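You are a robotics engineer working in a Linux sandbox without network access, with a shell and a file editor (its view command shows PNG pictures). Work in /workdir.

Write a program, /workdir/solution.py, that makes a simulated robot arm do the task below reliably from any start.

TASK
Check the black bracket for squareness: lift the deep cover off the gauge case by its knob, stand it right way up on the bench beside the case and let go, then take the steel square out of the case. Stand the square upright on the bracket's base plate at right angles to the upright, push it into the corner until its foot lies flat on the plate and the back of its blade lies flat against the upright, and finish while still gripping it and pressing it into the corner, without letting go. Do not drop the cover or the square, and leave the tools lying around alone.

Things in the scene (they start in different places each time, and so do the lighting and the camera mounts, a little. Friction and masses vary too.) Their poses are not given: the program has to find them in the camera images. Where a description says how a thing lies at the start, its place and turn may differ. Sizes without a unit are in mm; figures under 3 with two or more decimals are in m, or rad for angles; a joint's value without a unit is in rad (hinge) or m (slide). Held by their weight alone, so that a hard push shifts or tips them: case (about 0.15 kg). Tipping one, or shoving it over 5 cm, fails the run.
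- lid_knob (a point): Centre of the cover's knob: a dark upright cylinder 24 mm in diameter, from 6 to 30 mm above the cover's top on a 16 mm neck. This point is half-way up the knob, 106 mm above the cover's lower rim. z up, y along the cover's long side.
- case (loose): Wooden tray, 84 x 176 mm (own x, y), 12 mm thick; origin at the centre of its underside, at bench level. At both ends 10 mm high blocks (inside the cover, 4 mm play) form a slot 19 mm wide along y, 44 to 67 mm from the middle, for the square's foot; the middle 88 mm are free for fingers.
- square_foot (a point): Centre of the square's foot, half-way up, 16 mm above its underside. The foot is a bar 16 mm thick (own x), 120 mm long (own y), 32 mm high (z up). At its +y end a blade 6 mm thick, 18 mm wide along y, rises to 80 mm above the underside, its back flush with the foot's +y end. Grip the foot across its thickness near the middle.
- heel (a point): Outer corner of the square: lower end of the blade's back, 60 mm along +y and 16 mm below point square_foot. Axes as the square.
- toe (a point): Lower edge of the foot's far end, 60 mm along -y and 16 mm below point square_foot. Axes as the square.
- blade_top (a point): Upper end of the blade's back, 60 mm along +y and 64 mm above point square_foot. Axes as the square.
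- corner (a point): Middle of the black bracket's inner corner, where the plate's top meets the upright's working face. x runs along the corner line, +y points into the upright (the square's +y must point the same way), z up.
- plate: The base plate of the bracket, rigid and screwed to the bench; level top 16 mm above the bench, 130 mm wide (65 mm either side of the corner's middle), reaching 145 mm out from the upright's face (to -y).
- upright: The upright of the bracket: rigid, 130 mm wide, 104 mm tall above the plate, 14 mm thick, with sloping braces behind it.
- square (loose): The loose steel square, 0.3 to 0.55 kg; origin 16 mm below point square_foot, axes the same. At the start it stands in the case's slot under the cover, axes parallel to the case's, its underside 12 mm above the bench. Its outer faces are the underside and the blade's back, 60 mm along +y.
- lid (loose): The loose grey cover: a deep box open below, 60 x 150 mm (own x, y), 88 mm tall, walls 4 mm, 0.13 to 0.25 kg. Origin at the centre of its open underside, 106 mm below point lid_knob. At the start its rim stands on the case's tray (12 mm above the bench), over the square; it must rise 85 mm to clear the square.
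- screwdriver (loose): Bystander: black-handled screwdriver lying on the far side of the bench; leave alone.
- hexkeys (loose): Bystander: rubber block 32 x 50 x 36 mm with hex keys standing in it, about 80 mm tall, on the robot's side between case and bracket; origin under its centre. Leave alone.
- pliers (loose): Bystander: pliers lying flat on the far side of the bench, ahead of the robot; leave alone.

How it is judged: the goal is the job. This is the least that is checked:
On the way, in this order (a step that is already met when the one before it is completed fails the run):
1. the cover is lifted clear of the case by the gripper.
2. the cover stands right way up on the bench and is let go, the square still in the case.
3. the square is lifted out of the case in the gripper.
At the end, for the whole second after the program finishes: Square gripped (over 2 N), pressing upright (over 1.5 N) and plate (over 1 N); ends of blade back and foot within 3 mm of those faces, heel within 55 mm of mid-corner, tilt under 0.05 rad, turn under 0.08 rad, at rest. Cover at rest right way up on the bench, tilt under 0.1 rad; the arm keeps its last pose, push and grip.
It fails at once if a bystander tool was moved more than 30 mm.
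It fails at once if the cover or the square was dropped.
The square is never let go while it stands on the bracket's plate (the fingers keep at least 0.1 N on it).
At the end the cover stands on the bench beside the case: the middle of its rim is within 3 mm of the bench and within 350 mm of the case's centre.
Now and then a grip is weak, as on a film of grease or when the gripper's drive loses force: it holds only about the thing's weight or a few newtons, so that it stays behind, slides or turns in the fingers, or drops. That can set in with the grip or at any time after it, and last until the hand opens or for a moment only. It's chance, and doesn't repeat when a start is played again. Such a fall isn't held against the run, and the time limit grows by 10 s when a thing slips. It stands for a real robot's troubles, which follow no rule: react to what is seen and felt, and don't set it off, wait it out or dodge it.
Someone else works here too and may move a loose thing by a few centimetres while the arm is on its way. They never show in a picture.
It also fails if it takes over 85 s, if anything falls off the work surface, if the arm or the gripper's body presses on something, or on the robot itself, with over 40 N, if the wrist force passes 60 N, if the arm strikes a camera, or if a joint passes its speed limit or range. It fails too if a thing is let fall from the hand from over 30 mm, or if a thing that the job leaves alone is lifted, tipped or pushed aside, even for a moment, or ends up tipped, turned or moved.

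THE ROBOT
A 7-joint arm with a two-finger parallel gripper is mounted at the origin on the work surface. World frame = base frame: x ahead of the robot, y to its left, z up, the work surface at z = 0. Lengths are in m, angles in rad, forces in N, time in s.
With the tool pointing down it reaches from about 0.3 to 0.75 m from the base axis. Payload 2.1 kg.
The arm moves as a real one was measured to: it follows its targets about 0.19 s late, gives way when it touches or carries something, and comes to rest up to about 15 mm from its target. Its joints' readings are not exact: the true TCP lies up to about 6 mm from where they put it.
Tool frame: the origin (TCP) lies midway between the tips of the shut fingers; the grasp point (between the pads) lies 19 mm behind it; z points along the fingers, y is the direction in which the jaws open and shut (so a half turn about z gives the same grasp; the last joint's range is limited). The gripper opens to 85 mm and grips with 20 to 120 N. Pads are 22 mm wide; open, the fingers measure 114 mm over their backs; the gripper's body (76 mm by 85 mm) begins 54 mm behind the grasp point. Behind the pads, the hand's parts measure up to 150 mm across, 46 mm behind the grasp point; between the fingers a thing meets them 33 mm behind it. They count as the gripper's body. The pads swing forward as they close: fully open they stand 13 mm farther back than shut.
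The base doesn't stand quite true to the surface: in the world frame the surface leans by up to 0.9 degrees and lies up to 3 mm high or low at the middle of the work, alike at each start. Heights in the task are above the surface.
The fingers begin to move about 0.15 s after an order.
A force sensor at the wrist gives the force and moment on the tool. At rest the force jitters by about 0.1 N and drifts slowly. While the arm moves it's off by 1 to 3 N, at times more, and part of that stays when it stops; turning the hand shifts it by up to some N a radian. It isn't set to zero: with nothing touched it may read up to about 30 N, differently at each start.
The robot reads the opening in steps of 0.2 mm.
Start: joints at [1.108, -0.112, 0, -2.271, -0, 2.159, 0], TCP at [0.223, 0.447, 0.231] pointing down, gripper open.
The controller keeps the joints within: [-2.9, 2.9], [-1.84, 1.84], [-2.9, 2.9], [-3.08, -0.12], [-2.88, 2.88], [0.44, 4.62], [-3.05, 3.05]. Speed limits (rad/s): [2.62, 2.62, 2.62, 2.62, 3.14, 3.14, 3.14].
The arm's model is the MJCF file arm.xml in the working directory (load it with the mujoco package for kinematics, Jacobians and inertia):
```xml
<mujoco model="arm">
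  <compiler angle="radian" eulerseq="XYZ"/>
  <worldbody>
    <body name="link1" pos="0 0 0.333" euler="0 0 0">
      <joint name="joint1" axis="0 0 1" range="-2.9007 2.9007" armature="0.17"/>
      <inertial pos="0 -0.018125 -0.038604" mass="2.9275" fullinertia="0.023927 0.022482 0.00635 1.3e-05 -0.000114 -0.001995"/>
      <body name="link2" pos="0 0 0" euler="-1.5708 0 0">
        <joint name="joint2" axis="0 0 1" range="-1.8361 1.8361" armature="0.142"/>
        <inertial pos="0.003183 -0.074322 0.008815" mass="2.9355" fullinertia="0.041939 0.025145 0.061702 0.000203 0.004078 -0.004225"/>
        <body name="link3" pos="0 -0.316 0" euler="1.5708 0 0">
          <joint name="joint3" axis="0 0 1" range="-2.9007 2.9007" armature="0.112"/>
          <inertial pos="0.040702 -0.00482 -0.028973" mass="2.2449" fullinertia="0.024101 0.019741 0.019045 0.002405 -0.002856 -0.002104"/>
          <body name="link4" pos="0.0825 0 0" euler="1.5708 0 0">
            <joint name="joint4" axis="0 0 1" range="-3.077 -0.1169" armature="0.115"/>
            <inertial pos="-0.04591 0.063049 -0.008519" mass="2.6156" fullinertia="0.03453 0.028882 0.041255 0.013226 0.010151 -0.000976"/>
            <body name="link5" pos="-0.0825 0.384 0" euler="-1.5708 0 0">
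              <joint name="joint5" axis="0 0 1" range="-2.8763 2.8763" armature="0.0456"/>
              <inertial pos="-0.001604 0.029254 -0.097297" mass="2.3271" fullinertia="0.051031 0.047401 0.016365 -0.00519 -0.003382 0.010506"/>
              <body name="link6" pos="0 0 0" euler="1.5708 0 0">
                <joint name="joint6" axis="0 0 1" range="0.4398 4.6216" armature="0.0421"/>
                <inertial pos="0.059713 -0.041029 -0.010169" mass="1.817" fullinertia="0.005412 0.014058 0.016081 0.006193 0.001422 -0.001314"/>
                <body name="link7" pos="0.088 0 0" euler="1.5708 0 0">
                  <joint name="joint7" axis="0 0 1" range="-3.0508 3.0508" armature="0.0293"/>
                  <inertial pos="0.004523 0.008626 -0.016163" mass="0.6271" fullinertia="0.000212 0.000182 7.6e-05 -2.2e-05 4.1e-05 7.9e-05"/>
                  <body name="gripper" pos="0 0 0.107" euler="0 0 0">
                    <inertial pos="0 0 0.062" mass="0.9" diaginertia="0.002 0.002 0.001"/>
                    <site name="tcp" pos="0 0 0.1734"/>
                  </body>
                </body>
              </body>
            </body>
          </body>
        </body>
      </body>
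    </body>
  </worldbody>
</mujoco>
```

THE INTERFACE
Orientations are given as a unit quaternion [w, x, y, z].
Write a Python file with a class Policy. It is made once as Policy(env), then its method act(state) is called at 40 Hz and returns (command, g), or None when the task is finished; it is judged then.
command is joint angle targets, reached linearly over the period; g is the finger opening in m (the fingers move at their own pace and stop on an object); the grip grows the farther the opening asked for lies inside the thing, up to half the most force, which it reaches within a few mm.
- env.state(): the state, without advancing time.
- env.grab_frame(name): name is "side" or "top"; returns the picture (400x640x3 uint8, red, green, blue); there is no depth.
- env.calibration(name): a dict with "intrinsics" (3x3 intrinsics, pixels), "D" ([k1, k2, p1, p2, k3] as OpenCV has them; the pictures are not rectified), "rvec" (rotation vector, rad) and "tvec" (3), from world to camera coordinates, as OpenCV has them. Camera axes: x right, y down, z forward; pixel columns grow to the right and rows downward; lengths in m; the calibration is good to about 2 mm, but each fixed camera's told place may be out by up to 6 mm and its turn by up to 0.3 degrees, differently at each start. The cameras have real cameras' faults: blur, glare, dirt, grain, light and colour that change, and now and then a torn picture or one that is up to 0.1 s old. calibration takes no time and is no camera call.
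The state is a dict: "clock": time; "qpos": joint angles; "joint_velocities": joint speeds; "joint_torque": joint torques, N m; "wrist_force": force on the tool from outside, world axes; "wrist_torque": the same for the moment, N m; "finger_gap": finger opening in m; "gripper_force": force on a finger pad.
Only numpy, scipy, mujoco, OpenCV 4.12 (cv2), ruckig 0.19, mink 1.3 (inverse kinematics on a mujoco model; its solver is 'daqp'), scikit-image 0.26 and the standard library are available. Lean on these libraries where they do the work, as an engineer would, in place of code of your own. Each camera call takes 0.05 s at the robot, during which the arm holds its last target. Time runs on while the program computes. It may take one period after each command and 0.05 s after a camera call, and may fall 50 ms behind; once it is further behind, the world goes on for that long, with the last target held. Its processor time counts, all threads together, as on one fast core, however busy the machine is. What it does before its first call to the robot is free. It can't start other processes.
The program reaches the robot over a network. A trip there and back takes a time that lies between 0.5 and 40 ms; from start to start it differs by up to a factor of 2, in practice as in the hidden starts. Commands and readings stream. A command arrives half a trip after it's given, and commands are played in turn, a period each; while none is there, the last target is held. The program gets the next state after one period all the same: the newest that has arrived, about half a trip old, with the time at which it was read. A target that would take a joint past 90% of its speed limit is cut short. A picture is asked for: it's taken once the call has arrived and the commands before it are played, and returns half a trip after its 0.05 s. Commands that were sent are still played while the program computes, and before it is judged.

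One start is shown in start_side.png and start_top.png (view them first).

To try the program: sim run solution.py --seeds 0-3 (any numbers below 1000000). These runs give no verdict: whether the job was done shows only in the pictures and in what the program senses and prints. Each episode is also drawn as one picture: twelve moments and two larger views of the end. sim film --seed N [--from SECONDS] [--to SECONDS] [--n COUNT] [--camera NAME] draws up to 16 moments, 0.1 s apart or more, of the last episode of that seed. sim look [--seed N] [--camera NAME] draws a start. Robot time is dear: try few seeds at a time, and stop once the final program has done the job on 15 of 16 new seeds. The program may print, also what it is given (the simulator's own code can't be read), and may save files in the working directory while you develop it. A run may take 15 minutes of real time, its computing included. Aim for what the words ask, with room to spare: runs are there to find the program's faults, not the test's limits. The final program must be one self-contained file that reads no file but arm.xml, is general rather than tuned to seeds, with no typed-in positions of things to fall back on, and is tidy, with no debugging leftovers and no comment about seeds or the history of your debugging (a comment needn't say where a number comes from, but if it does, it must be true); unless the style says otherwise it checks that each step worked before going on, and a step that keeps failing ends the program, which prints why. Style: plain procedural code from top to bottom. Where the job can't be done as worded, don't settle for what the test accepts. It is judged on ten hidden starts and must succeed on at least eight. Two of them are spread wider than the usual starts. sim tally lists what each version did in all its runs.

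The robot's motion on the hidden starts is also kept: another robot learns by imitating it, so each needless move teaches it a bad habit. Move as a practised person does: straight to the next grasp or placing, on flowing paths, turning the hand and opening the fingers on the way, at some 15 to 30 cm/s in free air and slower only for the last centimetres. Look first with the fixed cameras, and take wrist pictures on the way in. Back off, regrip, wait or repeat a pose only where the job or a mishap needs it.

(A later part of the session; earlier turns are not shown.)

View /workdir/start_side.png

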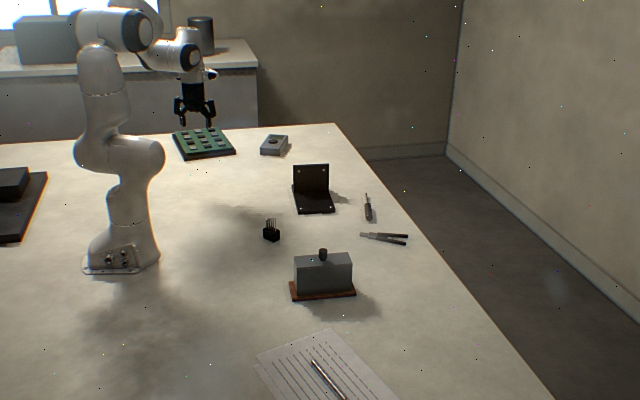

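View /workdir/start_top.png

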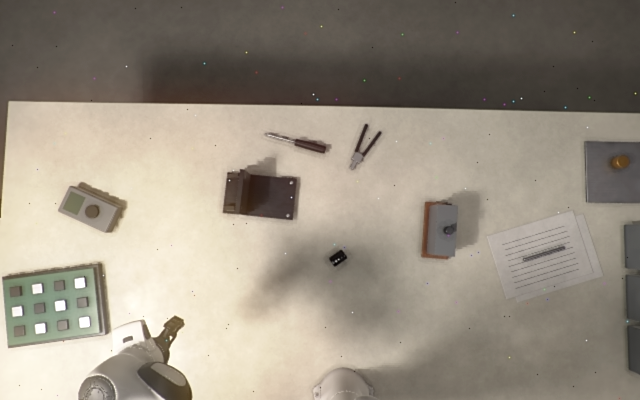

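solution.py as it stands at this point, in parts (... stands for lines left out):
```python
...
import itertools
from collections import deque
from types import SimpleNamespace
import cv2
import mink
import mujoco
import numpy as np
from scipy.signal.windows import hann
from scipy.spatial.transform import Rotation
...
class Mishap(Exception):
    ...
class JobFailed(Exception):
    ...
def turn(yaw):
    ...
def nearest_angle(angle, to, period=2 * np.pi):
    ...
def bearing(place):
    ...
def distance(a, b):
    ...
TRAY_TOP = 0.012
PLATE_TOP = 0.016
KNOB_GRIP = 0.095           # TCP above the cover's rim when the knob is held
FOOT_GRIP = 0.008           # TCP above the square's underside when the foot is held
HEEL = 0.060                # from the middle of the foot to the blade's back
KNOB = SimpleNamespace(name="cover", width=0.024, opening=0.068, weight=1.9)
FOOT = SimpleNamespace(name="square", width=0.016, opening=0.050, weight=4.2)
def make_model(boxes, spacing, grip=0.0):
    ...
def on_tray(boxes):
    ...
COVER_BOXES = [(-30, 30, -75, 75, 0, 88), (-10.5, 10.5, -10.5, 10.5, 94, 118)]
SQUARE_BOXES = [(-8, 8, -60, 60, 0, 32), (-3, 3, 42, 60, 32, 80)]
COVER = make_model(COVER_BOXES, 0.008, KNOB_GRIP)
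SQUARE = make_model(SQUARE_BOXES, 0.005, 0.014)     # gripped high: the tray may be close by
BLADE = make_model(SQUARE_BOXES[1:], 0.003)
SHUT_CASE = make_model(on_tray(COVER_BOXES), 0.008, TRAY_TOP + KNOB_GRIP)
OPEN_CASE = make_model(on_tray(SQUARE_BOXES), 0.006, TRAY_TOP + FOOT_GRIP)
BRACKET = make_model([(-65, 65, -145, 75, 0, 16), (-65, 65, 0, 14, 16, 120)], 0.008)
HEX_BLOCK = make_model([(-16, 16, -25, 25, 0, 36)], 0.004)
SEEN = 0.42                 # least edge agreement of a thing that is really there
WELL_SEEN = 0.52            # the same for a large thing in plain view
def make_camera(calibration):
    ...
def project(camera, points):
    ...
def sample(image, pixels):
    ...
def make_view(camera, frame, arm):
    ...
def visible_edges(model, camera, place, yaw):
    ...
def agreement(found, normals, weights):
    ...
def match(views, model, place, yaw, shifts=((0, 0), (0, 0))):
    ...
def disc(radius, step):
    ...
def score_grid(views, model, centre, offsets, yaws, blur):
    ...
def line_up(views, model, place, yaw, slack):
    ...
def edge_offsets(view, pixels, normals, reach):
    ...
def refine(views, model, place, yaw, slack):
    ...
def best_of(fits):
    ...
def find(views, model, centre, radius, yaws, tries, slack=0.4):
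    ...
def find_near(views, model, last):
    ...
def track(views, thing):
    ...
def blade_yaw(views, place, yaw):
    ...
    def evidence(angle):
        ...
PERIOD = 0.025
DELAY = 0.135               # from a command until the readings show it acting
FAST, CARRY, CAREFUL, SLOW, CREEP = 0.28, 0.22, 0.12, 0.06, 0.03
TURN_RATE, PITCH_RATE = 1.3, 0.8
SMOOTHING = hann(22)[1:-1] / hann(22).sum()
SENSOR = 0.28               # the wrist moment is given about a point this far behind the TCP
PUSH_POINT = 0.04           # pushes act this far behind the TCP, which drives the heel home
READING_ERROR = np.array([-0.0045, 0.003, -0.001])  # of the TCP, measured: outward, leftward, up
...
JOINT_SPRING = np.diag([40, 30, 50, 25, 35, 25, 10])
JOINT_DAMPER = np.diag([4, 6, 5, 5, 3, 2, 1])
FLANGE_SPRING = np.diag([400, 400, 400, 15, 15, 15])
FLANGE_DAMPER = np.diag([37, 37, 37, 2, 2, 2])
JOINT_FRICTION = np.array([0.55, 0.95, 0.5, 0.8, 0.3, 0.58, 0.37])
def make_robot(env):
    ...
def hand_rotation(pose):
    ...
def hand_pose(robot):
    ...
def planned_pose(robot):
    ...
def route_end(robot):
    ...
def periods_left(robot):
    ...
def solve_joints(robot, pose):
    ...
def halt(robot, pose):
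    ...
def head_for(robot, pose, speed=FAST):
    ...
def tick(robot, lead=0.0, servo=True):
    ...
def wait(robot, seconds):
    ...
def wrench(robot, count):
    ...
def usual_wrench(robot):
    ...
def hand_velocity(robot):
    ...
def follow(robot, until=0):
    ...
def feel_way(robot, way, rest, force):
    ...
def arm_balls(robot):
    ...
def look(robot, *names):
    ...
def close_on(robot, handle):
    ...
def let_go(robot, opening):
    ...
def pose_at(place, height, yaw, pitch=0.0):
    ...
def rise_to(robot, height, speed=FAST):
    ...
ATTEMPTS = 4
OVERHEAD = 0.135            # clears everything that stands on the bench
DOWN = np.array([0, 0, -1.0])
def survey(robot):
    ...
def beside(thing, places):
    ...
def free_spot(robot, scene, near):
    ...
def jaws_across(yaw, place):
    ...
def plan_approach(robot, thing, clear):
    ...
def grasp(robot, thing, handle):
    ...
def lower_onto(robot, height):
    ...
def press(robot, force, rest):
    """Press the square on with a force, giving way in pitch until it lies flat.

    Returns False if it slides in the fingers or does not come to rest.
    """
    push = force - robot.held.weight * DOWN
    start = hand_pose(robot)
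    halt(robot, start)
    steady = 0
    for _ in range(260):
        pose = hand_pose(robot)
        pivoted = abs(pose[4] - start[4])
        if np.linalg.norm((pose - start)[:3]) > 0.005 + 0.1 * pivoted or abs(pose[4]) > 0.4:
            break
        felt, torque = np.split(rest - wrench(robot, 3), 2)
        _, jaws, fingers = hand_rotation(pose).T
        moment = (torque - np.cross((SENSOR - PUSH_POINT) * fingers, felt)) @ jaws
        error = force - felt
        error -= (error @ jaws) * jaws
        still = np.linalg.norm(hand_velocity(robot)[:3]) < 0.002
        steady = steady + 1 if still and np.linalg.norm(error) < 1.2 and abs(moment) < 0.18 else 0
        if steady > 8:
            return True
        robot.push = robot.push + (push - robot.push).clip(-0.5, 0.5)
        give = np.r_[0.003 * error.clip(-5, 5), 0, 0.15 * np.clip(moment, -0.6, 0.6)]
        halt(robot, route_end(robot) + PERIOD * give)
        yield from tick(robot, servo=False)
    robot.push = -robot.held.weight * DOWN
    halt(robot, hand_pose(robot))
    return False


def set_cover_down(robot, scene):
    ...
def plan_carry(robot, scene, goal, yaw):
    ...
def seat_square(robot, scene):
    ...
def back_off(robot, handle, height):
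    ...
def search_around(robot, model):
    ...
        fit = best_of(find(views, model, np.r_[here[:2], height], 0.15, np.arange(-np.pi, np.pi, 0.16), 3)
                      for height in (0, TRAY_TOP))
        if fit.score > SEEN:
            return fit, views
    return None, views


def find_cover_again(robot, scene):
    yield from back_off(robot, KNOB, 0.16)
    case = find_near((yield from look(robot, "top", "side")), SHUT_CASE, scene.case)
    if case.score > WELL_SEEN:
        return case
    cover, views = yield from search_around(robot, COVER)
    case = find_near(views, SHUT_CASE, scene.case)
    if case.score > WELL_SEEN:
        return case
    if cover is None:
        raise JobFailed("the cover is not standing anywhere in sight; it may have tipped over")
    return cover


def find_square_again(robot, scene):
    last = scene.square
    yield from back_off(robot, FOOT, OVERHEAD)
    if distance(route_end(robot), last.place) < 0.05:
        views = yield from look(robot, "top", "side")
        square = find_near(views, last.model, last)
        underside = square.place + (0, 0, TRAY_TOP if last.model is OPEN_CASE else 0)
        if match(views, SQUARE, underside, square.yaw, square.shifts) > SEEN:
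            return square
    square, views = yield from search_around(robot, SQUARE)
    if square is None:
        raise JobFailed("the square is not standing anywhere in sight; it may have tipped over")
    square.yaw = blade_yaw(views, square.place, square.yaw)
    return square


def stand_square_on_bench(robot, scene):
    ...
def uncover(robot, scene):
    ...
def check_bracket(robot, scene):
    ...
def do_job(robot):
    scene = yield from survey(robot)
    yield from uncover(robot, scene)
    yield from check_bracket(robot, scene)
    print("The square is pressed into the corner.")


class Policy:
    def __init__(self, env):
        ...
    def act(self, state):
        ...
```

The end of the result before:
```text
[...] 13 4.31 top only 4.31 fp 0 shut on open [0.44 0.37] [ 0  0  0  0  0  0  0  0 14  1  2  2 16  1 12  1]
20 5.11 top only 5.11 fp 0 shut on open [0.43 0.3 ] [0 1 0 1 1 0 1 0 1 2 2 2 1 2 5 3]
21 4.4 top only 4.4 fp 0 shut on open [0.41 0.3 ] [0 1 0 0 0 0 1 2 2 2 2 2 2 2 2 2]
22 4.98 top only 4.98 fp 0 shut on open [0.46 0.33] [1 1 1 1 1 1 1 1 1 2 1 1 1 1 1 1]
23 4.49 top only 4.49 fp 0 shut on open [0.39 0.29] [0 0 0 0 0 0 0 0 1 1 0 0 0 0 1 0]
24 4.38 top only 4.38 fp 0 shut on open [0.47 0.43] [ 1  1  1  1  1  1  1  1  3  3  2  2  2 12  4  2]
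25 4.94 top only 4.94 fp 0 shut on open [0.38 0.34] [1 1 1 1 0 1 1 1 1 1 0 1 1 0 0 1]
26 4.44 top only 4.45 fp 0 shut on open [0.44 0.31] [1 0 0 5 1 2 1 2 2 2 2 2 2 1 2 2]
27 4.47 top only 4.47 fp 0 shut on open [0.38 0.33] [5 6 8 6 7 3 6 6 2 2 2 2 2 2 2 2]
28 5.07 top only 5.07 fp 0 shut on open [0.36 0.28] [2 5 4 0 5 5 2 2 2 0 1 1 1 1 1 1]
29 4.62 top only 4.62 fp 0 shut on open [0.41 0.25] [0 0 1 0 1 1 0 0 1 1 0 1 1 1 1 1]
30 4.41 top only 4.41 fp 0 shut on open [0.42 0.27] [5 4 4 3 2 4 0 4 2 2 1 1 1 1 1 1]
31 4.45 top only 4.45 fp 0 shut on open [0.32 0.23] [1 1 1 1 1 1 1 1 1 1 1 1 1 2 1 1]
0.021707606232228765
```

```bash
cd /workdir; python - <<'E'
s=open('solution.py').read()
a=s.index('def find_cover_again'); b=s.index('def find_square_again')
s=s[:a]+'''def find_shut_case(views, scene):
    """The case, if the cover is on it."""
    case = best_of(find_near(views, model, scene.case) for model in (SHUT_CASE, OPEN_CASE))
    return case if case.model is SHUT_CASE and case.score > SEEN else None


def find_cover_again(robot, scene):
    yield from back_off(robot, KNOB, 0.16)
    cover = find_shut_case((yield from look(robot, "top", "side")), scene)
    if cover is None:
        cover, views = yield from search_around(robot, COVER)
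        cover = cover or find_shut_case(views, scene)
    if cover is None:
        raise JobFailed("the cover is not standing anywhere in sight; it may have tipped over")
    return cover


'''+s[b:]
open('solution.py','w').write(s)
E
cat > dev/mysim.py <<'E'
"""Stand-in simulator for exercising recovery logic."""
import sys,pickle,re,io,contextlib; sys.path.insert(0,'/workdir')
import numpy as np,mujoco,cv2
from collections import deque
from scipy.spatial.transform import Rotation as Rot
import solution as S
def bx(b,rgb,extra=''):
    b=np.reshape(b,(3,2))/1000; return f'<geom type="box" pos="{" ".join(map(str,b.mean(1)))}" size="{" ".join(map(str,np.ptp(b,axis=1)/2))}" rgba="{rgb} 1" {extra}/>'
def build(rng):
    cx,cy,cyaw=rng.uniform(.43,.63),rng.uniform(-.31,-.1),-np.pi/2+rng.uniform(-.45,.45)
    bxx,by,byaw=rng.uniform(.42,.66),rng.uniform(.18,.42),rng.uniform(-.4,.4)
    kx,ky=rng.uniform(.33,.39),rng.uniform(-.0,.04)
    x=open('/workdir/arm.xml').read()
    V='contype="0" conaffinity="0" mass="0"'
    grip=f'''<geom name="body" type="box" pos="0 0 .05" size=".038 .0425 .05" rgba=".1 .1 .1 1" mass="0" contype="2" conaffinity="1"/>
    <geom name="palm" type="box" pos="0 0 .11" size=".019 .06 .011" rgba=".1 .1 .1 1" mass="0" contype="2" conaffinity="1"/>'''
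    for n,sg in(('a',1),('b',-1)):
        grip+=f'''<body name="f{n}" pos="0 {sg*.004} .1546"><joint name="f{n}" type="slide" axis="0 {sg} 0" range="0 .0425" damping="150" armature=".3"/>
        <geom name="p{n}" type="box" size=".011 .004 .0188" mass=".005" rgba=".1 .1 .1 1" priority="1" friction=".8" contype="2" conaffinity="1" solref=".005 1"/></body>'''
    x=x.replace('<site name="tcp" pos="0 0 0.1734"/>','<site name="tcp" pos="0 0 0.1734"/>'+grip)
    x=x.replace('<joint name="joint7"',f'<site name="ft"/><geom type="capsule" fromto="0 0 -.04 0 0 .07" size=".045" rgba=".9 .9 .9 1" {V}/><joint name="joint7"')
    x=x.replace('<joint name="joint4"',f'<geom type="capsule" fromto="0 0 0 -.0825 .384 0" size=".065" rgba=".9 .9 .9 1" {V}/><joint name="joint4"')
    W='.55 .3 .15';G='.45 .45 .45'; ml=rng.uniform(.13,.25)/6
    blocks=''.join(bx(b,'.3 .15 .1','mass=".002"') for sy in(1,-1) for b in[(9.5,22,*sorted((44*sy,67*sy)),12,22),(-22,-9.5,*sorted((44*sy,67*sy)),12,22),(-9.5,9.5,*sorted((62*sy,67*sy)),12,22)])
    lid=''.join(bx(b,G,f'mass="{ml}"') for b in[(-30,-26,-75,75,0,88),(26,30,-75,75,0,88),(-26,26,-75,-71,0,88),(-26,26,71,75,0,88),(-26,26,-71,71,84,88)])
    ms=rng.uniform(.3,.55)
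    w=f'''<geom name="bench" type="plane" size="2 2 .1" rgba=".8 .78 .75 1"/>
    <body name="case" pos="{cx} {cy} 0" euler="0 0 {cyaw}"><freejoint name="case"/>{bx((-42,42,-88,88,0,12),W,'mass=".14"')}{blocks}</body>
    <body name="lid" pos="{cx} {cy} .012" euler="0 0 {cyaw}"><freejoint name="lid"/>{lid}<geom type="cylinder" pos="0 0 .106" size=".012 .012" mass="{ml/2}" rgba=".1 .1 .1 1"/><geom type="cylinder" pos="0 0 .091" size=".008 .003" mass=".002" rgba=".1 .1 .1 1"/></body>
    <body name="square" pos="{cx} {cy} .012" euler="0 0 {cyaw}"><freejoint name="square"/>{bx(S.SQUARE_BOXES[0],'.6 .6 .65',f'mass="{ms*.92}"')}{bx(S.SQUARE_BOXES[1],'.6 .6 .65',f'mass="{ms*.08}"')}</body>
    <body name="keys" pos="{kx} {ky} 0" euler="0 0 .4"><freejoint name="keys"/>{bx((-16,16,-25,25,0,36),'.08 .08 .08','mass=".1"')}{bx((-2,2,-18,18,36,80),'.2 .2 .2','mass=".01"')}</body>
    <body name="bracket" pos="{bxx} {by} 0" euler="0 0 {byaw}">{bx((-65,65,-145,75,0,16),'.15 .15 .15','name="plate"')}{bx((-65,65,0,14,16,120),'.15 .15 .15','name="upright"')}</body>'''
    x=x.replace('</worldbody>',w+'</worldbody><equality><joint joint1="fa" joint2="fb" solref=".004 1"/></equality><sensor><force site="ft"/><torque site="ft"/></sensor>')
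    x=x.replace('<worldbody>',f'<option timestep=".001" cone="elliptic" impratio="20" integrator="implicitfast"/><default><geom friction="{rng.uniform(.2,.5)}" solref=".006 1"/></default><worldbody>')
    m=mujoco.MjModel.from_xml_string(x); m.dof_frictionloss[:7]=[.6,1.1,.7,.8,.4,.62,.4]; m.dof_solimp[:7,:2]=.99; return m
class Env:
    def __init__(s,seed,event):
        s.rng=np.random.default_rng(seed); s.m=m=build(s.rng); s.d=d=mujoco.MjData(m); s.event=event
        d.qpos[:7]=[1.108,-.112,0,-2.271,0,2.159,0]; d.qpos[7:9]=.0425; mujoco.mj_forward(m,d)
        s.cal=pickle.load(open(f'/workdir/data/s{seed%20}.pkl','rb'))['cal']; s.cal['top']['D']=np.zeros(5)
        s.cmd=d.qpos[:7].copy(); s.g=.085; s.q=deque([(s.cmd,s.g)]*130,maxlen=130); s.gp=.085; s.F=deque(maxlen=40); s.peak=0; s.n=np.zeros(3); s.mem={}
        s.err=s.rng.normal(0,.0025,3)*[1,1,.3]; s.k0=d.body('keys').xpos.copy(); s.film=[]; s.adv(.025)
    def pads(s,name):
        return s.force(('pa','pb'),name)
    def force(s,geoms,name):
        f=np.zeros(6); t=0; ids=[s.m.geom(g).id for g in geoms]; b=s.m.body(name).id
        for i,c in enumerate(s.d.contact):
            if (c.geom1 in ids and s.m.geom_bodyid[c.geom2]==b) or (c.geom2 in ids and s.m.geom_bodyid[c.geom1]==b): mujoco.mj_contactForce(s.m,s.d,i,f); t+=f[0]
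        return t
    def adv(s,T,to=None):
        m,d=s.m,s.d; n=int(round(T/.001)); c0=s.cmd; J=np.zeros((6,m.nv)); gid=m.body('gripper').id
        for i in range(n):
            if to is not None: s.cmd=c0+(to-c0)*(i+1)/n
            s.q.append((s.cmd,s.g)); c,g=s.q[0]
            if i%5==0:
                mujoco.mj_jacBody(m,d,J[:3],J[3:],gid); j=J[:,:7]; K=S.JOINT_SPRING+j.T@S.FLANGE_SPRING@j; D=1.1*S.JOINT_DAMPER+j.T@S.FLANGE_DAMPER@j
            d.qfrc_applied[:7]=d.qfrc_bias[:7]+K@(c-d.qpos[:7])-D@d.qvel[:7]
            gap=d.qpos[7]+d.qpos[8]; lim=60 if abs(d.qvel[7])<.01 else 11
            d.qfrc_applied[7:9]=np.clip(12000*(g-gap),-lim,lim)
            mujoco.mj_step(m,d)
            R=d.site('ft').xmat.reshape(3,3); f=-R@d.sensordata[:3]; mass=m.body_subtreemass[m.body('link7').id]; w=np.array([0,0,-9.81*mass])
            s.w=np.r_[f-w,-R@d.sensordata[3:]-np.cross(d.subtree_com[m.body('link7').id]-d.site('ft').xpos,w)]
            s.F.append(s.w[:3])
            if i%5==0: s.event(s)
        if d.time>.2: s.peak=max(s.peak,np.linalg.norm(np.mean(s.F,0)))
        s.n=.6*s.n+s.rng.normal(0,1,3)*min(1,.08+1.5*np.abs(d.qvel[:7]).max())*.7
    def state(s):
        d=s.d; return dict(clock=d.time,qpos=d.qpos[:7].copy(),joint_velocities=d.qvel[:7].copy(),wrist_force=s.w[:3]+s.n+[5,-9,12],wrist_torque=s.w[3:]+.2,finger_gap=round((d.qpos[7]+d.qpos[8])/.0002)*.0002,gripper_force=0.)
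    def calibration(s,n):
        c=dict(s.cal[n]); R=cv2.Rodrigues(c['rvec'])[0]; c['tvec']=c['tvec']+R@(s.err+[.0045,-.003,0]); return c
    def render(s,n):
        c=s.cal[n]; R=cv2.Rodrigues(c['rvec'])[0]; eye=-R.T@c['tvec']; K=c['intrinsics']; x0,x1,y0,y1=(160,540,90,400) if n=='top' else (170,450,130,350)
        u,v=np.meshgrid(np.arange(x0,x1,.5)-.25,np.arange(y0,y1,.5)-.25); ray=np.stack([(u-K[0,2])/K[0,0],(v-K[1,2])/K[1,1],np.ones_like(u)],-1).reshape(-1,3)@R
        N=len(ray); gid=np.zeros(N,np.int32); dist=np.zeros(N); nr=np.zeros(3*N)
        mujoco.mj_multiRay(s.m,s.d,eye,ray.ravel(),None,1,-1,gid,dist,nr,N,10)
        col=s.m.geom_rgba[gid,:3]*(.6+.4*nr.reshape(-1,3)@[.45,.3,.84])[:,None]
        im=np.tile(np.array([.8,.78,.75])*.936,(400,640,1)); im[y0:y1,x0:x1]=cv2.resize(col.reshape(*u.shape,3),None,fx=.5,fy=.5,interpolation=cv2.INTER_AREA)
        return (cv2.GaussianBlur(im,(0,0),.6)*255+s.rng.normal(0,2,im.shape)).clip(0,255).astype(np.uint8)
    def grab_frame(s,n):
        im=s.render(n); s.adv(.075); return im
    def mu(s,v):
        for g in('pa','pb'): s.m.geom(g).friction[0]=v
def slip(name,when,cap,dur):
    """weak grip holding cap x weight, from `when` s after the grip, for dur s (or until opened)"""
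    def ev(s):
        M=s.mem
        if 't' not in M:
            if s.g<.005 and s.pads(name)>80: M['t']=s.d.time
            return
        dt=s.d.time-M['t']-when
        if dt>0 and 'done' not in M:
            s.mu(cap*s.m.body(name).mass[0]*9.81/120)
            if dt>dur or s.d.qpos[7]>.017: M['done']=1; s.mu(.8)
    return ev
def shove(names,near,when_open=False):
    def ev(s):
        M=s.mem; d=s.d
        if 'done' in M or (when_open and (np.linalg.norm(d.body('lid').xpos-d.body('case').xpos)<.15 or s.g<.01)): return
        tgt=d.body('case').xpos+[0,0,.03 if when_open else .118]
        if np.linalg.norm(d.site('tcp').xpos-tgt)<near:
            M['done']=1; a=s.rng.uniform(0,7); v=s.rng.uniform(.02,.04)*np.array([np.cos(a),np.sin(a)]); print('  shove',round(d.time,2),v.round(3))
            for n in names: d.joint(n).qpos[:2]+=v
    return ev
def twist(when,ang,drop):
    def ev(s):
        M=s.mem; d=s.d
        if 't' not in M:
            if s.g<.005 and s.pads('square')>80: M['t']=d.time
        elif d.time>M['t']+when and 'done' not in M:
            M['done']=1; q=d.joint('square').qpos; R=Rot.from_quat(q[3:],scalar_first=True); c=q[:3]+R.apply([0,0,.02]); R2=R*Rot.from_euler('x',ang)
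            q[:3]=c-R2.apply([0,0,.02])-[0,0,drop]; q[3:]=R2.as_quat(scalar_first=True)
    return ev
def run(seed,spec):
    out=io.StringIO()
    with contextlib.redirect_stdout(out):
        e=Env(seed,eval(spec) if spec!='-' else lambda s:None); p=S.Policy(e); d=e.d; letgo=0
        try:
            while d.time<95:
                c=p.act(e.state())
                if c is None: break
                e.g=c[1]; e.adv(.025,c[0])
                if e.force(('plate',),'square')>.1 and e.pads('square')<.1: letgo=1
        except Exception:
            import traceback; print(traceback.format_exc())
        fu=[];fp=[]
        for i in range(20): e.adv(.05); fu.append(e.force(('upright',),'square')); fp.append(e.force(('plate',),'square'))
        B=d.body('bracket'); Rb=B.xmat.reshape(3,3); Q=d.body('square'); Rq=Q.xmat.reshape(3,3)
        P=(np.array([[0,.06,0],[0,-.06,0],[0,.06,.08]])@Rq.T+Q.xpos-B.xpos)@Rb-[0,0,.016]; gaps=1000*np.array([-P[0,1],P[0,2],P[1,2],-P[2,1]]); eul=Rot.from_matrix(Rb.T@Rq).as_euler('xyz')
        lid=d.body('lid'); ok=min(fu)>1.5 and min(fp)>1 and abs(gaps).max()<3 and np.hypot(*eul[:2])<.05 and abs(eul[2])<.08 and e.pads('square')>2 and lid.xmat[8]>.995 and lid.xpos[2]<.003 and e.peak<60 and not letgo and np.linalg.norm(d.body('keys').xpos-e.k0)<.002
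        print('  ','OK' if ok else 'FAIL',f't={d.time:.1f} peak={e.peak:.0f} up={min(fu):.1f} plate={min(fp):.1f} gaps={gaps.round(1)} eul={eul.round(3)} lid up={lid.xmat[8]:.2f} z={lid.xpos[2]:.3f} sq up={Rq[2,2]:.2f} z={Q.xpos[2]:.3f} letgo={letgo}')
        if not ok: cv2.imwrite(f'/workdir/pics/my_{seed}.png',np.hstack([e.render('top'),e.render('side')])[...,::-1])
    return f'== {seed} {spec}\n'+out.getvalue().replace('The square is pressed into the corner.\n','')
if __name__=='__main__':
    from multiprocessing import Pool
    with Pool(4) as P:
        for r in P.starmap(run,[(int(sys.argv[1])+i,a) for i,a in enumerate(sys.argv[2:])],1): print(r,end='')
E
export OPENBLAS_NUM_THREADS=1; time python dev/mysim.py 0 - - "slip('lid',0,.5,99)" "slip('square',0,.5,99)"
```

```text
== 0 -
   OK t=19.4 peak=13 up=6.6 plate=6.8 gaps=[-0. -0. -0. -0.] eul=[ 0.    -0.001  0.003] lid up=1.00 z=-0.000 sq up=1.00 z=0.016 letgo=0
== 1 -
The square gives in the fingers; pressing more lightly.
   OK t=21.4 peak=15 up=4.6 plate=3.8 gaps=[ 0. -0. -0.  0.] eul=[0.    0.002 0.008] lid up=1.00 z=-0.000 sq up=1.00 z=0.016 letgo=0
== 2 slip('lid',0,.5,99)
Mishap at 4.7 s: the cover slipped out of the fingers.
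The square gives in the fingers; pressing more lightly.
   OK t=25.5 peak=16 up=4.8 plate=3.6 gaps=[0.1 0.  0.  0.1] eul=[-0.     0.002 -0.012] lid up=1.00 z=-0.000 sq up=1.00 z=0.016 letgo=0
== 3 slip('square',0,.5,99)
Mishap at 10.2 s: the square slipped out of the fingers.
   OK t=24.7 peak=15 up=7.6 plate=6.6 gaps=[-0. -0. -0. -0.] eul=[0.    0.002 0.005] lid up=1.00 z=-0.000 sq up=1.00 z=0.016 letgo=0

real	0m11.620s
user	0m35.027s
sys	0m0.705s
```

```bash
cd /workdir; export OPENBLAS_NUM_THREADS=1; cat > dev/dbg.py <<'E'
import sys; sys.path.insert(0,'dev')
import mysim,numpy as np
S=mysim.S; fw=S.feel_way; pr=S.press; tk=S.tick; C={}
def feel(r,way,rest,f):
    a=S.hand_pose(r); x=yield from fw(r,way,rest,f); print('feel',x,round(r.state['clock'],2),(S.hand_pose(r)-a).round(4),(rest-S.wrench(r,2))[:3].round(1)); return x
def press(r,f,rest):
    C['rest']=rest; C['a']=S.hand_pose(r); C['n']=0; x=yield from pr(r,f,rest); print('press',x,round(r.state['clock'],2)); C.clear(); return x
def tick(r,**k):
    yield from tk(r,**k)
    if C:
        C['n']+=1
        if C['n']%8==0:
            p=S.hand_pose(r); w=C['rest']-S.wrench(r,3); _,j,f=S.hand_rotation(p).T; print('   ',(p-C['a']).round(4),w[:3].round(1),round((w[3:]-np.cross(.24*f,w[:3]))@j,2))
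S.feel_way=feel; S.press=press; S.tick=tick; np.set_printoptions(suppress=True)
print(mysim.run(int(sys.argv[1]),sys.argv[2]))
E
python dev/dbg.py 1 -
```

```text
== 1 -
feel True 6.38 [ 0.0028 -0.0015 -0.0335 -0.0001  0.0001] [ 2.2 -0.6 -7.3]
feel True 12.12 [ 0.0024  0.0037 -0.0357  0.0259 -0.0028] [ 1.6  1.4 -3.9]
feel True 13.05 [ 0.0003  0.0145 -0.     -0.0015  0.0029] [ 0.8  5.8 -4.3]
    [-0.0001  0.     -0.0001 -0.0019  0.0013] [ 4.1  3.4 -7.6] -0.11
    [-0.      0.0001 -0.0001 -0.0021  0.0009] [  1.    7.4 -10. ] 0.25
    [-0.      0.0001 -0.0001 -0.0021  0.0008] [-2.2 11.  -6.5] 0.34
    [-0.      0.0001 -0.0001 -0.0017  0.0012] [-0.4  9.9 -7.9] 0.13
    [-0.      0.0001 -0.0001 -0.0011  0.003 ] [ 1.6  9.8 -9.1] -0.07
    [-0.      0.0001 -0.0002 -0.001   0.0042] [-0.7  9.  -7.4] 0.1
    [-0.      0.0001 -0.0002 -0.0009  0.0053] [-2.6  8.4 -6.3] 0.09
    [-0.      0.0001 -0.0002 -0.0009  0.007 ] [-2.7  8.2 -6.8] 0.02
    [-0.      0.0001 -0.0002 -0.0008  0.0084] [-3.   8.3 -6.8] 0.12
    [-0.      0.0001 -0.0002 -0.0008  0.0097] [-0.8  8.7 -8.8] 0.0
    [-0.      0.0001 -0.0002 -0.0008  0.0112] [-3.4  8.2 -6.7] 0.1
    [-0.      0.0001 -0.0003 -0.0006  0.0124] [-1.2  8.5 -8.6] 0.07
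    [-0.      0.0001 -0.0003 -0.0005  0.0137] [-1.6  8.4 -8.2] 0.05
    [-0.      0.0001 -0.0003 -0.0003  0.015 ] [-1.6  8.2 -7.7] 0.1
    [-0.0001  0.0001 -0.0003 -0.0001  0.0164] [ 0.5  8.6 -9.7] -0.04
    [-0.0001  0.0001 -0.0003  0.0001  0.0178] [-4.1  8.1 -5.5] 0.08
    [-0.0001  0.0001 -0.0003  0.0002  0.0189] [  2.8   8.9 -12. ] -0.01
    [-0.0001  0.0001 -0.0003  0.0003  0.0202] [-1.7  8.3 -7.6] 0.05
    [-0.0001  0.0001 -0.0004  0.0005  0.0212] [-4.1  8.  -5.4] 0.11
    [-0.0001  0.0001 -0.0004  0.0007  0.0225] [  2.7   8.6 -11.6] -0.04
    [-0.0001  0.     -0.0004  0.0008  0.0239] [ 0.4  8.5 -9.3] 0.02
    [-0.0002  0.     -0.0004  0.001   0.0248] [-2.1  8.1 -6.8] 0.11
    [-0.0002  0.     -0.0004  0.0012  0.0258] [ 0.4  8.  -8.9] 0.05
    [-0.0002  0.     -0.0004  0.0012  0.0273] [ 0.4  8.  -9.3] -0.0
    [-0.0002  0.     -0.0004  0.0013  0.0288] [ 0.4  8.3 -9.6] -0.01
    [-0.0002  0.     -0.0005  0.0013  0.0299] [-1.8  8.  -7.3] 0.1
    [-0.0002  0.     -0.0005  0.0014  0.0309] [ 0.1  8.3 -9. ] 0.03
    [-0.0002  0.     -0.0005  0.0015  0.0322] [-2.   8.  -6.9] 0.02
    [-0.0003  0.     -0.0005  0.0015  0.0333] [-4.1  7.8 -4.9] 0.07
    [-0.0003  0.     -0.0005  0.0016  0.0343] [-3.9  7.9 -5.6] 0.07
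    [-0.0003  0.     -0.0005  0.0016  0.0355] [-3.6  7.6 -6.3] 0.05
    [-0.0003  0.     -0.0005  0.0016  0.0369] [-1.5  8.  -8.5] 0.04
press False 19.55
The square gives in the fingers; pressing more lightly.
    [ 0.     -0.      0.     -0.      0.0009] [-0.3  2.6 -2.8] -0.05
    [-0.0001  0.      0.      0.      0.001 ] [-1.2  4.6 -3.7] 0.08
    [-0.0003  0.     -0.      0.      0.0011] [-1.   4.8 -4.1] 0.06
    [-0.0004  0.     -0.      0.0001  0.0013] [-1.3  4.9 -4.3] 0.11
press True 20.35
   OK t=21.4 peak=15 up=4.6 plate=3.8 gaps=[ 0. -0. -0.  0.] eul=[0.    0.002 0.008] lid up=1.00 z=-0.000 sq up=1.00 z=0.016 letgo=0
```

```bash
cd /workdir; export OPENBLAS_NUM_THREADS=1; sed -i 's/lim=60 if abs(d.qvel\[7\])<.01 else 11/lim=60 if s.tight else 11/; s/if i%5==0: s.event(s)/if i%5==0: s.event(s); s.tight=s.g<.005 and min(s.force(("pa",),"lid")+s.force(("pa",),"square"),s.force(("pb",),"lid")+s.force(("pb",),"square"))>1/; s/s.mem={}/s.mem={}; s.tight=0/; s/integrator="implicitfast"/integrator="implicitfast" noslip_iterations="2"/' dev/mysim.py
sed -i 's/np.split(rest - wrench(robot, 3), 2)/np.split(rest - wrench(robot, 4), 2)/; s/np.linalg.norm(error) < 1.2 and abs(moment) < 0.18/np.linalg.norm(error) < 1.5 and abs(moment) < 0.2/' solution.py
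time python dev/mysim.py 1 - "slip('lid',0.5,.3,99)" "slip('lid',0.8,.3,99)" "slip('lid',1.1,.3,99)" "slip('lid',1.3,.3,99)" "slip('lid',1.6,.3,99)" "slip('lid',0,1.05,99)" "slip('lid',0.9,.8,99)" "slip('square',.6,.3,99)" "slip('square',.9,.3,99)" "slip('square',1.2,.3,99)" "slip('square',1.6,.5,99)" "slip('square',2,.8,99)" "slip('square',0,1.05,99)" "slip('square',0,1.5,99)" "slip('square',3.3,.6,99)" "slip('square',3.8,1.,99)" "twist(1,-.2,.005)" "twist(1,-.35,.005)" "twist(1,.15,.01)" "shove(['case','lid','square'],.3)" "shove(['case','lid','square'],.12)" "shove(['case','lid','square'],.07)" "shove(['case','square'],.15,True)" "shove(['case','square'],.09,True)"
```

```text
== 1 -
   OK t=15.8 peak=14 up=9.1 plate=8.9 gaps=[-0. -0. -0. -0.] eul=[0.    0.002 0.003] lid up=1.00 z=-0.000 sq up=1.00 z=0.016 letgo=0
== 2 slip('lid',0.5,.3,99)
Mishap at 4.7 s: the cover slipped out of the fingers.
   OK t=24.5 peak=15 up=8.7 plate=6.2 gaps=[ 0.1 -0.  -0.   0.1] eul=[-0.     0.    -0.015] lid up=1.00 z=-0.000 sq up=1.00 z=0.016 letgo=0
== 3 slip('lid',0.8,.3,99)
Mishap at 5.1 s: the cover slipped out of the fingers.
   OK t=24.9 peak=14 up=7.4 plate=7.7 gaps=[-0. -0. -0. -0.] eul=[0.    0.002 0.003] lid up=1.00 z=-0.000 sq up=1.00 z=0.016 letgo=0
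== 4 slip('lid',1.1,.3,99)
Mishap at 5.4 s: the cover slipped out of the fingers.
Giving up: the cover is not standing anywhere in sight; it may have tipped over
   FAIL t=9.1 peak=4 up=0.0 plate=0.0 gaps=[477.9  -4.1  -4.1 477.9] eul=[ 0.    -0.    -1.043] lid up=0.95 z=0.023 sq up=1.00 z=0.012 letgo=0
== 5 slip('lid',1.3,.3,99)
Mishap at 5.4 s: the cover slipped out of the fingers.
The square gives in the fingers; pressing more lightly.
   OK t=26.6 peak=15 up=4.6 plate=2.9 gaps=[ 0. -0. -0.  0.] eul=[-0.     0.001  0.004] lid up=1.00 z=-0.000 sq up=1.00 z=0.016 letgo=0
== 6 slip('lid',1.6,.3,99)
Mishap at 5.9 s: the cover slipped out of the fingers.
   OK t=18.2 peak=13 up=8.7 plate=6.5 gaps=[ 0. -0. -0.  0.] eul=[0.    0.002 0.012] lid up=1.00 z=-0.000 sq up=1.00 z=0.016 letgo=0
== 7 slip('lid',0,1.05,99)
Mishap at 4.4 s: the cover slipped out of the fingers.
   OK t=20.7 peak=13 up=7.4 plate=7.2 gaps=[-0. -0. -0.  0.] eul=[0.    0.002 0.005] lid up=1.00 z=-0.000 sq up=1.00 z=0.016 letgo=0
== 8 slip('lid',0.9,.8,99)
Mishap at 4.8 s: the cover slipped out of the fingers.
   OK t=21.0 peak=13 up=8.2 plate=6.4 gaps=[ 0. -0. -0.  0.] eul=[-0.     0.003  0.006] lid up=1.00 z=-0.000 sq up=1.00 z=0.016 letgo=0
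== 9 slip('square',.6,.3,99)
Mishap at 10.5 s: the square slipped out of the fingers.
   OK t=20.4 peak=13 up=7.6 plate=5.4 gaps=[-0. -0. -0. -0.] eul=[0.    0.    0.003] lid up=1.00 z=-0.000 sq up=1.00 z=0.016 letgo=0
== 10 slip('square',.9,.3,99)
Mishap at 10.9 s: the square slipped out of the fingers.
Giving up: the square is not standing anywhere in sight; it may have tipped over
   FAIL t=14.9 peak=12 up=0.0 plate=0.0 gaps=[414.5  -8.   -8.  353. ] eul=[-3.051 -1.571  2.175] lid up=1.00 z=-0.000 sq up=-0.00 z=0.008 letgo=0
== 11 slip('square',1.2,.3,99)
Mishap at 10.7 s: the square slipped out of the fingers.
   OK t=22.5 peak=14 up=7.8 plate=4.4 gaps=[ 0.1 -0.  -0.   0. ] eul=[-0.     0.     0.011] lid up=1.00 z=-0.000 sq up=1.00 z=0.016 letgo=0
== 12 slip('square',1.6,.5,99)
Mishap at 10.6 s: the square slipped out of the fingers.
   OK t=21.8 peak=16 up=8.4 plate=7.4 gaps=[ 0.1 -0.  -0.   0.1] eul=[-0.     0.     0.012] lid up=1.00 z=-0.000 sq up=1.00 z=0.016 letgo=0
== 13 slip('square',2,.8,99)
Mishap at 11.6 s: the square slipped out of the fingers.
   FAIL t=23.9 peak=12 up=7.9 plate=8.9 gaps=[-0. -0. -0. -0.] eul=[-0.    -0.001 -0.001] lid up=1.00 z=-0.000 sq up=1.00 z=0.016 letgo=1
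== 14 slip('square',0,1.05,99)
Mishap at 12.3 s: the square slipped out of the fingers.
The square seems to have been moved; looking again.
The square seems to have been moved; looking again.
The square seems to have been moved; looking again.
The square seems to have been moved; looking again.
The square seems to have been moved; looking again.
The square seems to have been moved; looking again.
The square seems to have been moved; looking again.
Mishap at 21.3 s: the fingers missed the square.
Giving up: the square is not standing anywhere in sight; it may have tipped over
   FAIL t=25.8 peak=13 up=0.0 plate=0.0 gaps=[195.   19.3  -4.  128.6] eul=[ 2.164 -1.334  3.139] lid up=1.00 z=-0.000 sq up=-0.13 z=0.024 letgo=1
== 15 slip('square',0,1.5,99)
The square gives in the fingers; pressing more lightly.
   OK t=16.4 peak=15 up=2.5 plate=6.2 gaps=[ 0.1 -0.  -0.   0.1] eul=[-0.    -0.     0.013] lid up=1.00 z=-0.000 sq up=1.00 z=0.016 letgo=0
== 16 slip('square',3.3,.6,99)
Mishap at 16.4 s: the square has stopped somewhere else than in the corner.
Mishap at 17.1 s: the square slipped out of the fingers.
   FAIL t=27.6 peak=14 up=8.6 plate=6.4 gaps=[ 0. -0. -0.  0.] eul=[-0.     0.001  0.005] lid up=1.00 z=-0.000 sq up=1.00 z=0.016 letgo=1
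== 17 slip('square',3.8,1.,99)
The square gives in the fingers; pressing more lightly.
Mishap at 17.1 s: the square has stopped somewhere else than in the corner.
Mishap at 19.0 s: the square slipped out of the fingers.
   OK t=31.3 peak=15 up=8.0 plate=8.5 gaps=[ 0.1 -0.  -0.   0.1] eul=[-0.     0.001  0.017] lid up=1.00 z=-0.000 sq up=1.00 z=0.016 letgo=0
== 18 twist(1,-.2,.005)
The square gives in the fingers; pressing more lightly.
   OK t=21.2 peak=14 up=4.0 plate=4.2 gaps=[0.1 0.  0.  0.1] eul=[-0.     0.004  0.013] lid up=1.00 z=-0.000 sq up=1.00 z=0.016 letgo=0
== 19 twist(1,-.35,.005)
   FAIL t=14.5 peak=20 up=3.4 plate=9.5 gaps=[24.1 -0.  36.1  0. ] eul=[-0.306 -0.     0.01 ] lid up=1.00 z=-0.000 sq up=0.95 z=0.034 letgo=0
== 20 twist(1,.15,.01)
   OK t=18.9 peak=15 up=7.7 plate=8.0 gaps=[ 0.1 -0.  -0.   0.1] eul=[-0.    -0.001  0.02 ] lid up=1.00 z=-0.000 sq up=1.00 z=0.016 letgo=0
== 21 shove(['case','lid','square'],.3)
  shove 2.13 [0.027 0.012]
The cover seems to have been moved; looking again.
The square gives in the fingers; pressing more lightly.
   OK t=22.2 peak=12 up=4.0 plate=3.5 gaps=[0. 0. 0. 0.] eul=[0.    0.002 0.003] lid up=1.00 z=-0.000 sq up=1.00 z=0.016 letgo=0
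== 22 shove(['case','lid','square'],.12)
  shove 2.95 [0.028 0.023]
The cover seems to have been moved; looking again.
   OK t=18.1 peak=15 up=9.6 plate=9.2 gaps=[ 0. -0. -0. -0.] eul=[0.    0.001 0.004] lid up=1.00 z=-0.000 sq up=1.00 z=0.016 letgo=0
== 23 shove(['case','lid','square'],.07)
  shove 2.94 [ 0.007 -0.023]
The cover seems to have been moved; looking again.
The square gives in the fingers; pressing more lightly.
   OK t=22.8 peak=12 up=4.1 plate=3.0 gaps=[0.1 0.  0.  0. ] eul=[-0.     0.003  0.009] lid up=1.00 z=-0.000 sq up=1.00 z=0.016 letgo=0
== 24 shove(['case','square'],.15,True)
  shove 8.07 [0.032 0.006]
The square seems to have been moved; looking again.
   OK t=18.1 peak=15 up=9.1 plate=7.6 gaps=[-0. -0. -0. -0.] eul=[-0.     0.     0.002] lid up=1.00 z=-0.000 sq up=1.00 z=0.016 letgo=0
== 25 shove(['case','square'],.09,True)
  shove 8.8 [0.036 0.001]
The square seems to have been moved; looking again.
   OK t=22.6 peak=17 up=7.2 plate=7.5 gaps=[-0. -0. -0. -0.] eul=[0.    0.001 0.001] lid up=1.00 z=-0.000 sq up=1.00 z=0.016 letgo=0

real	1m37.902s
user	5m47.467s
sys	0m3.055s
```

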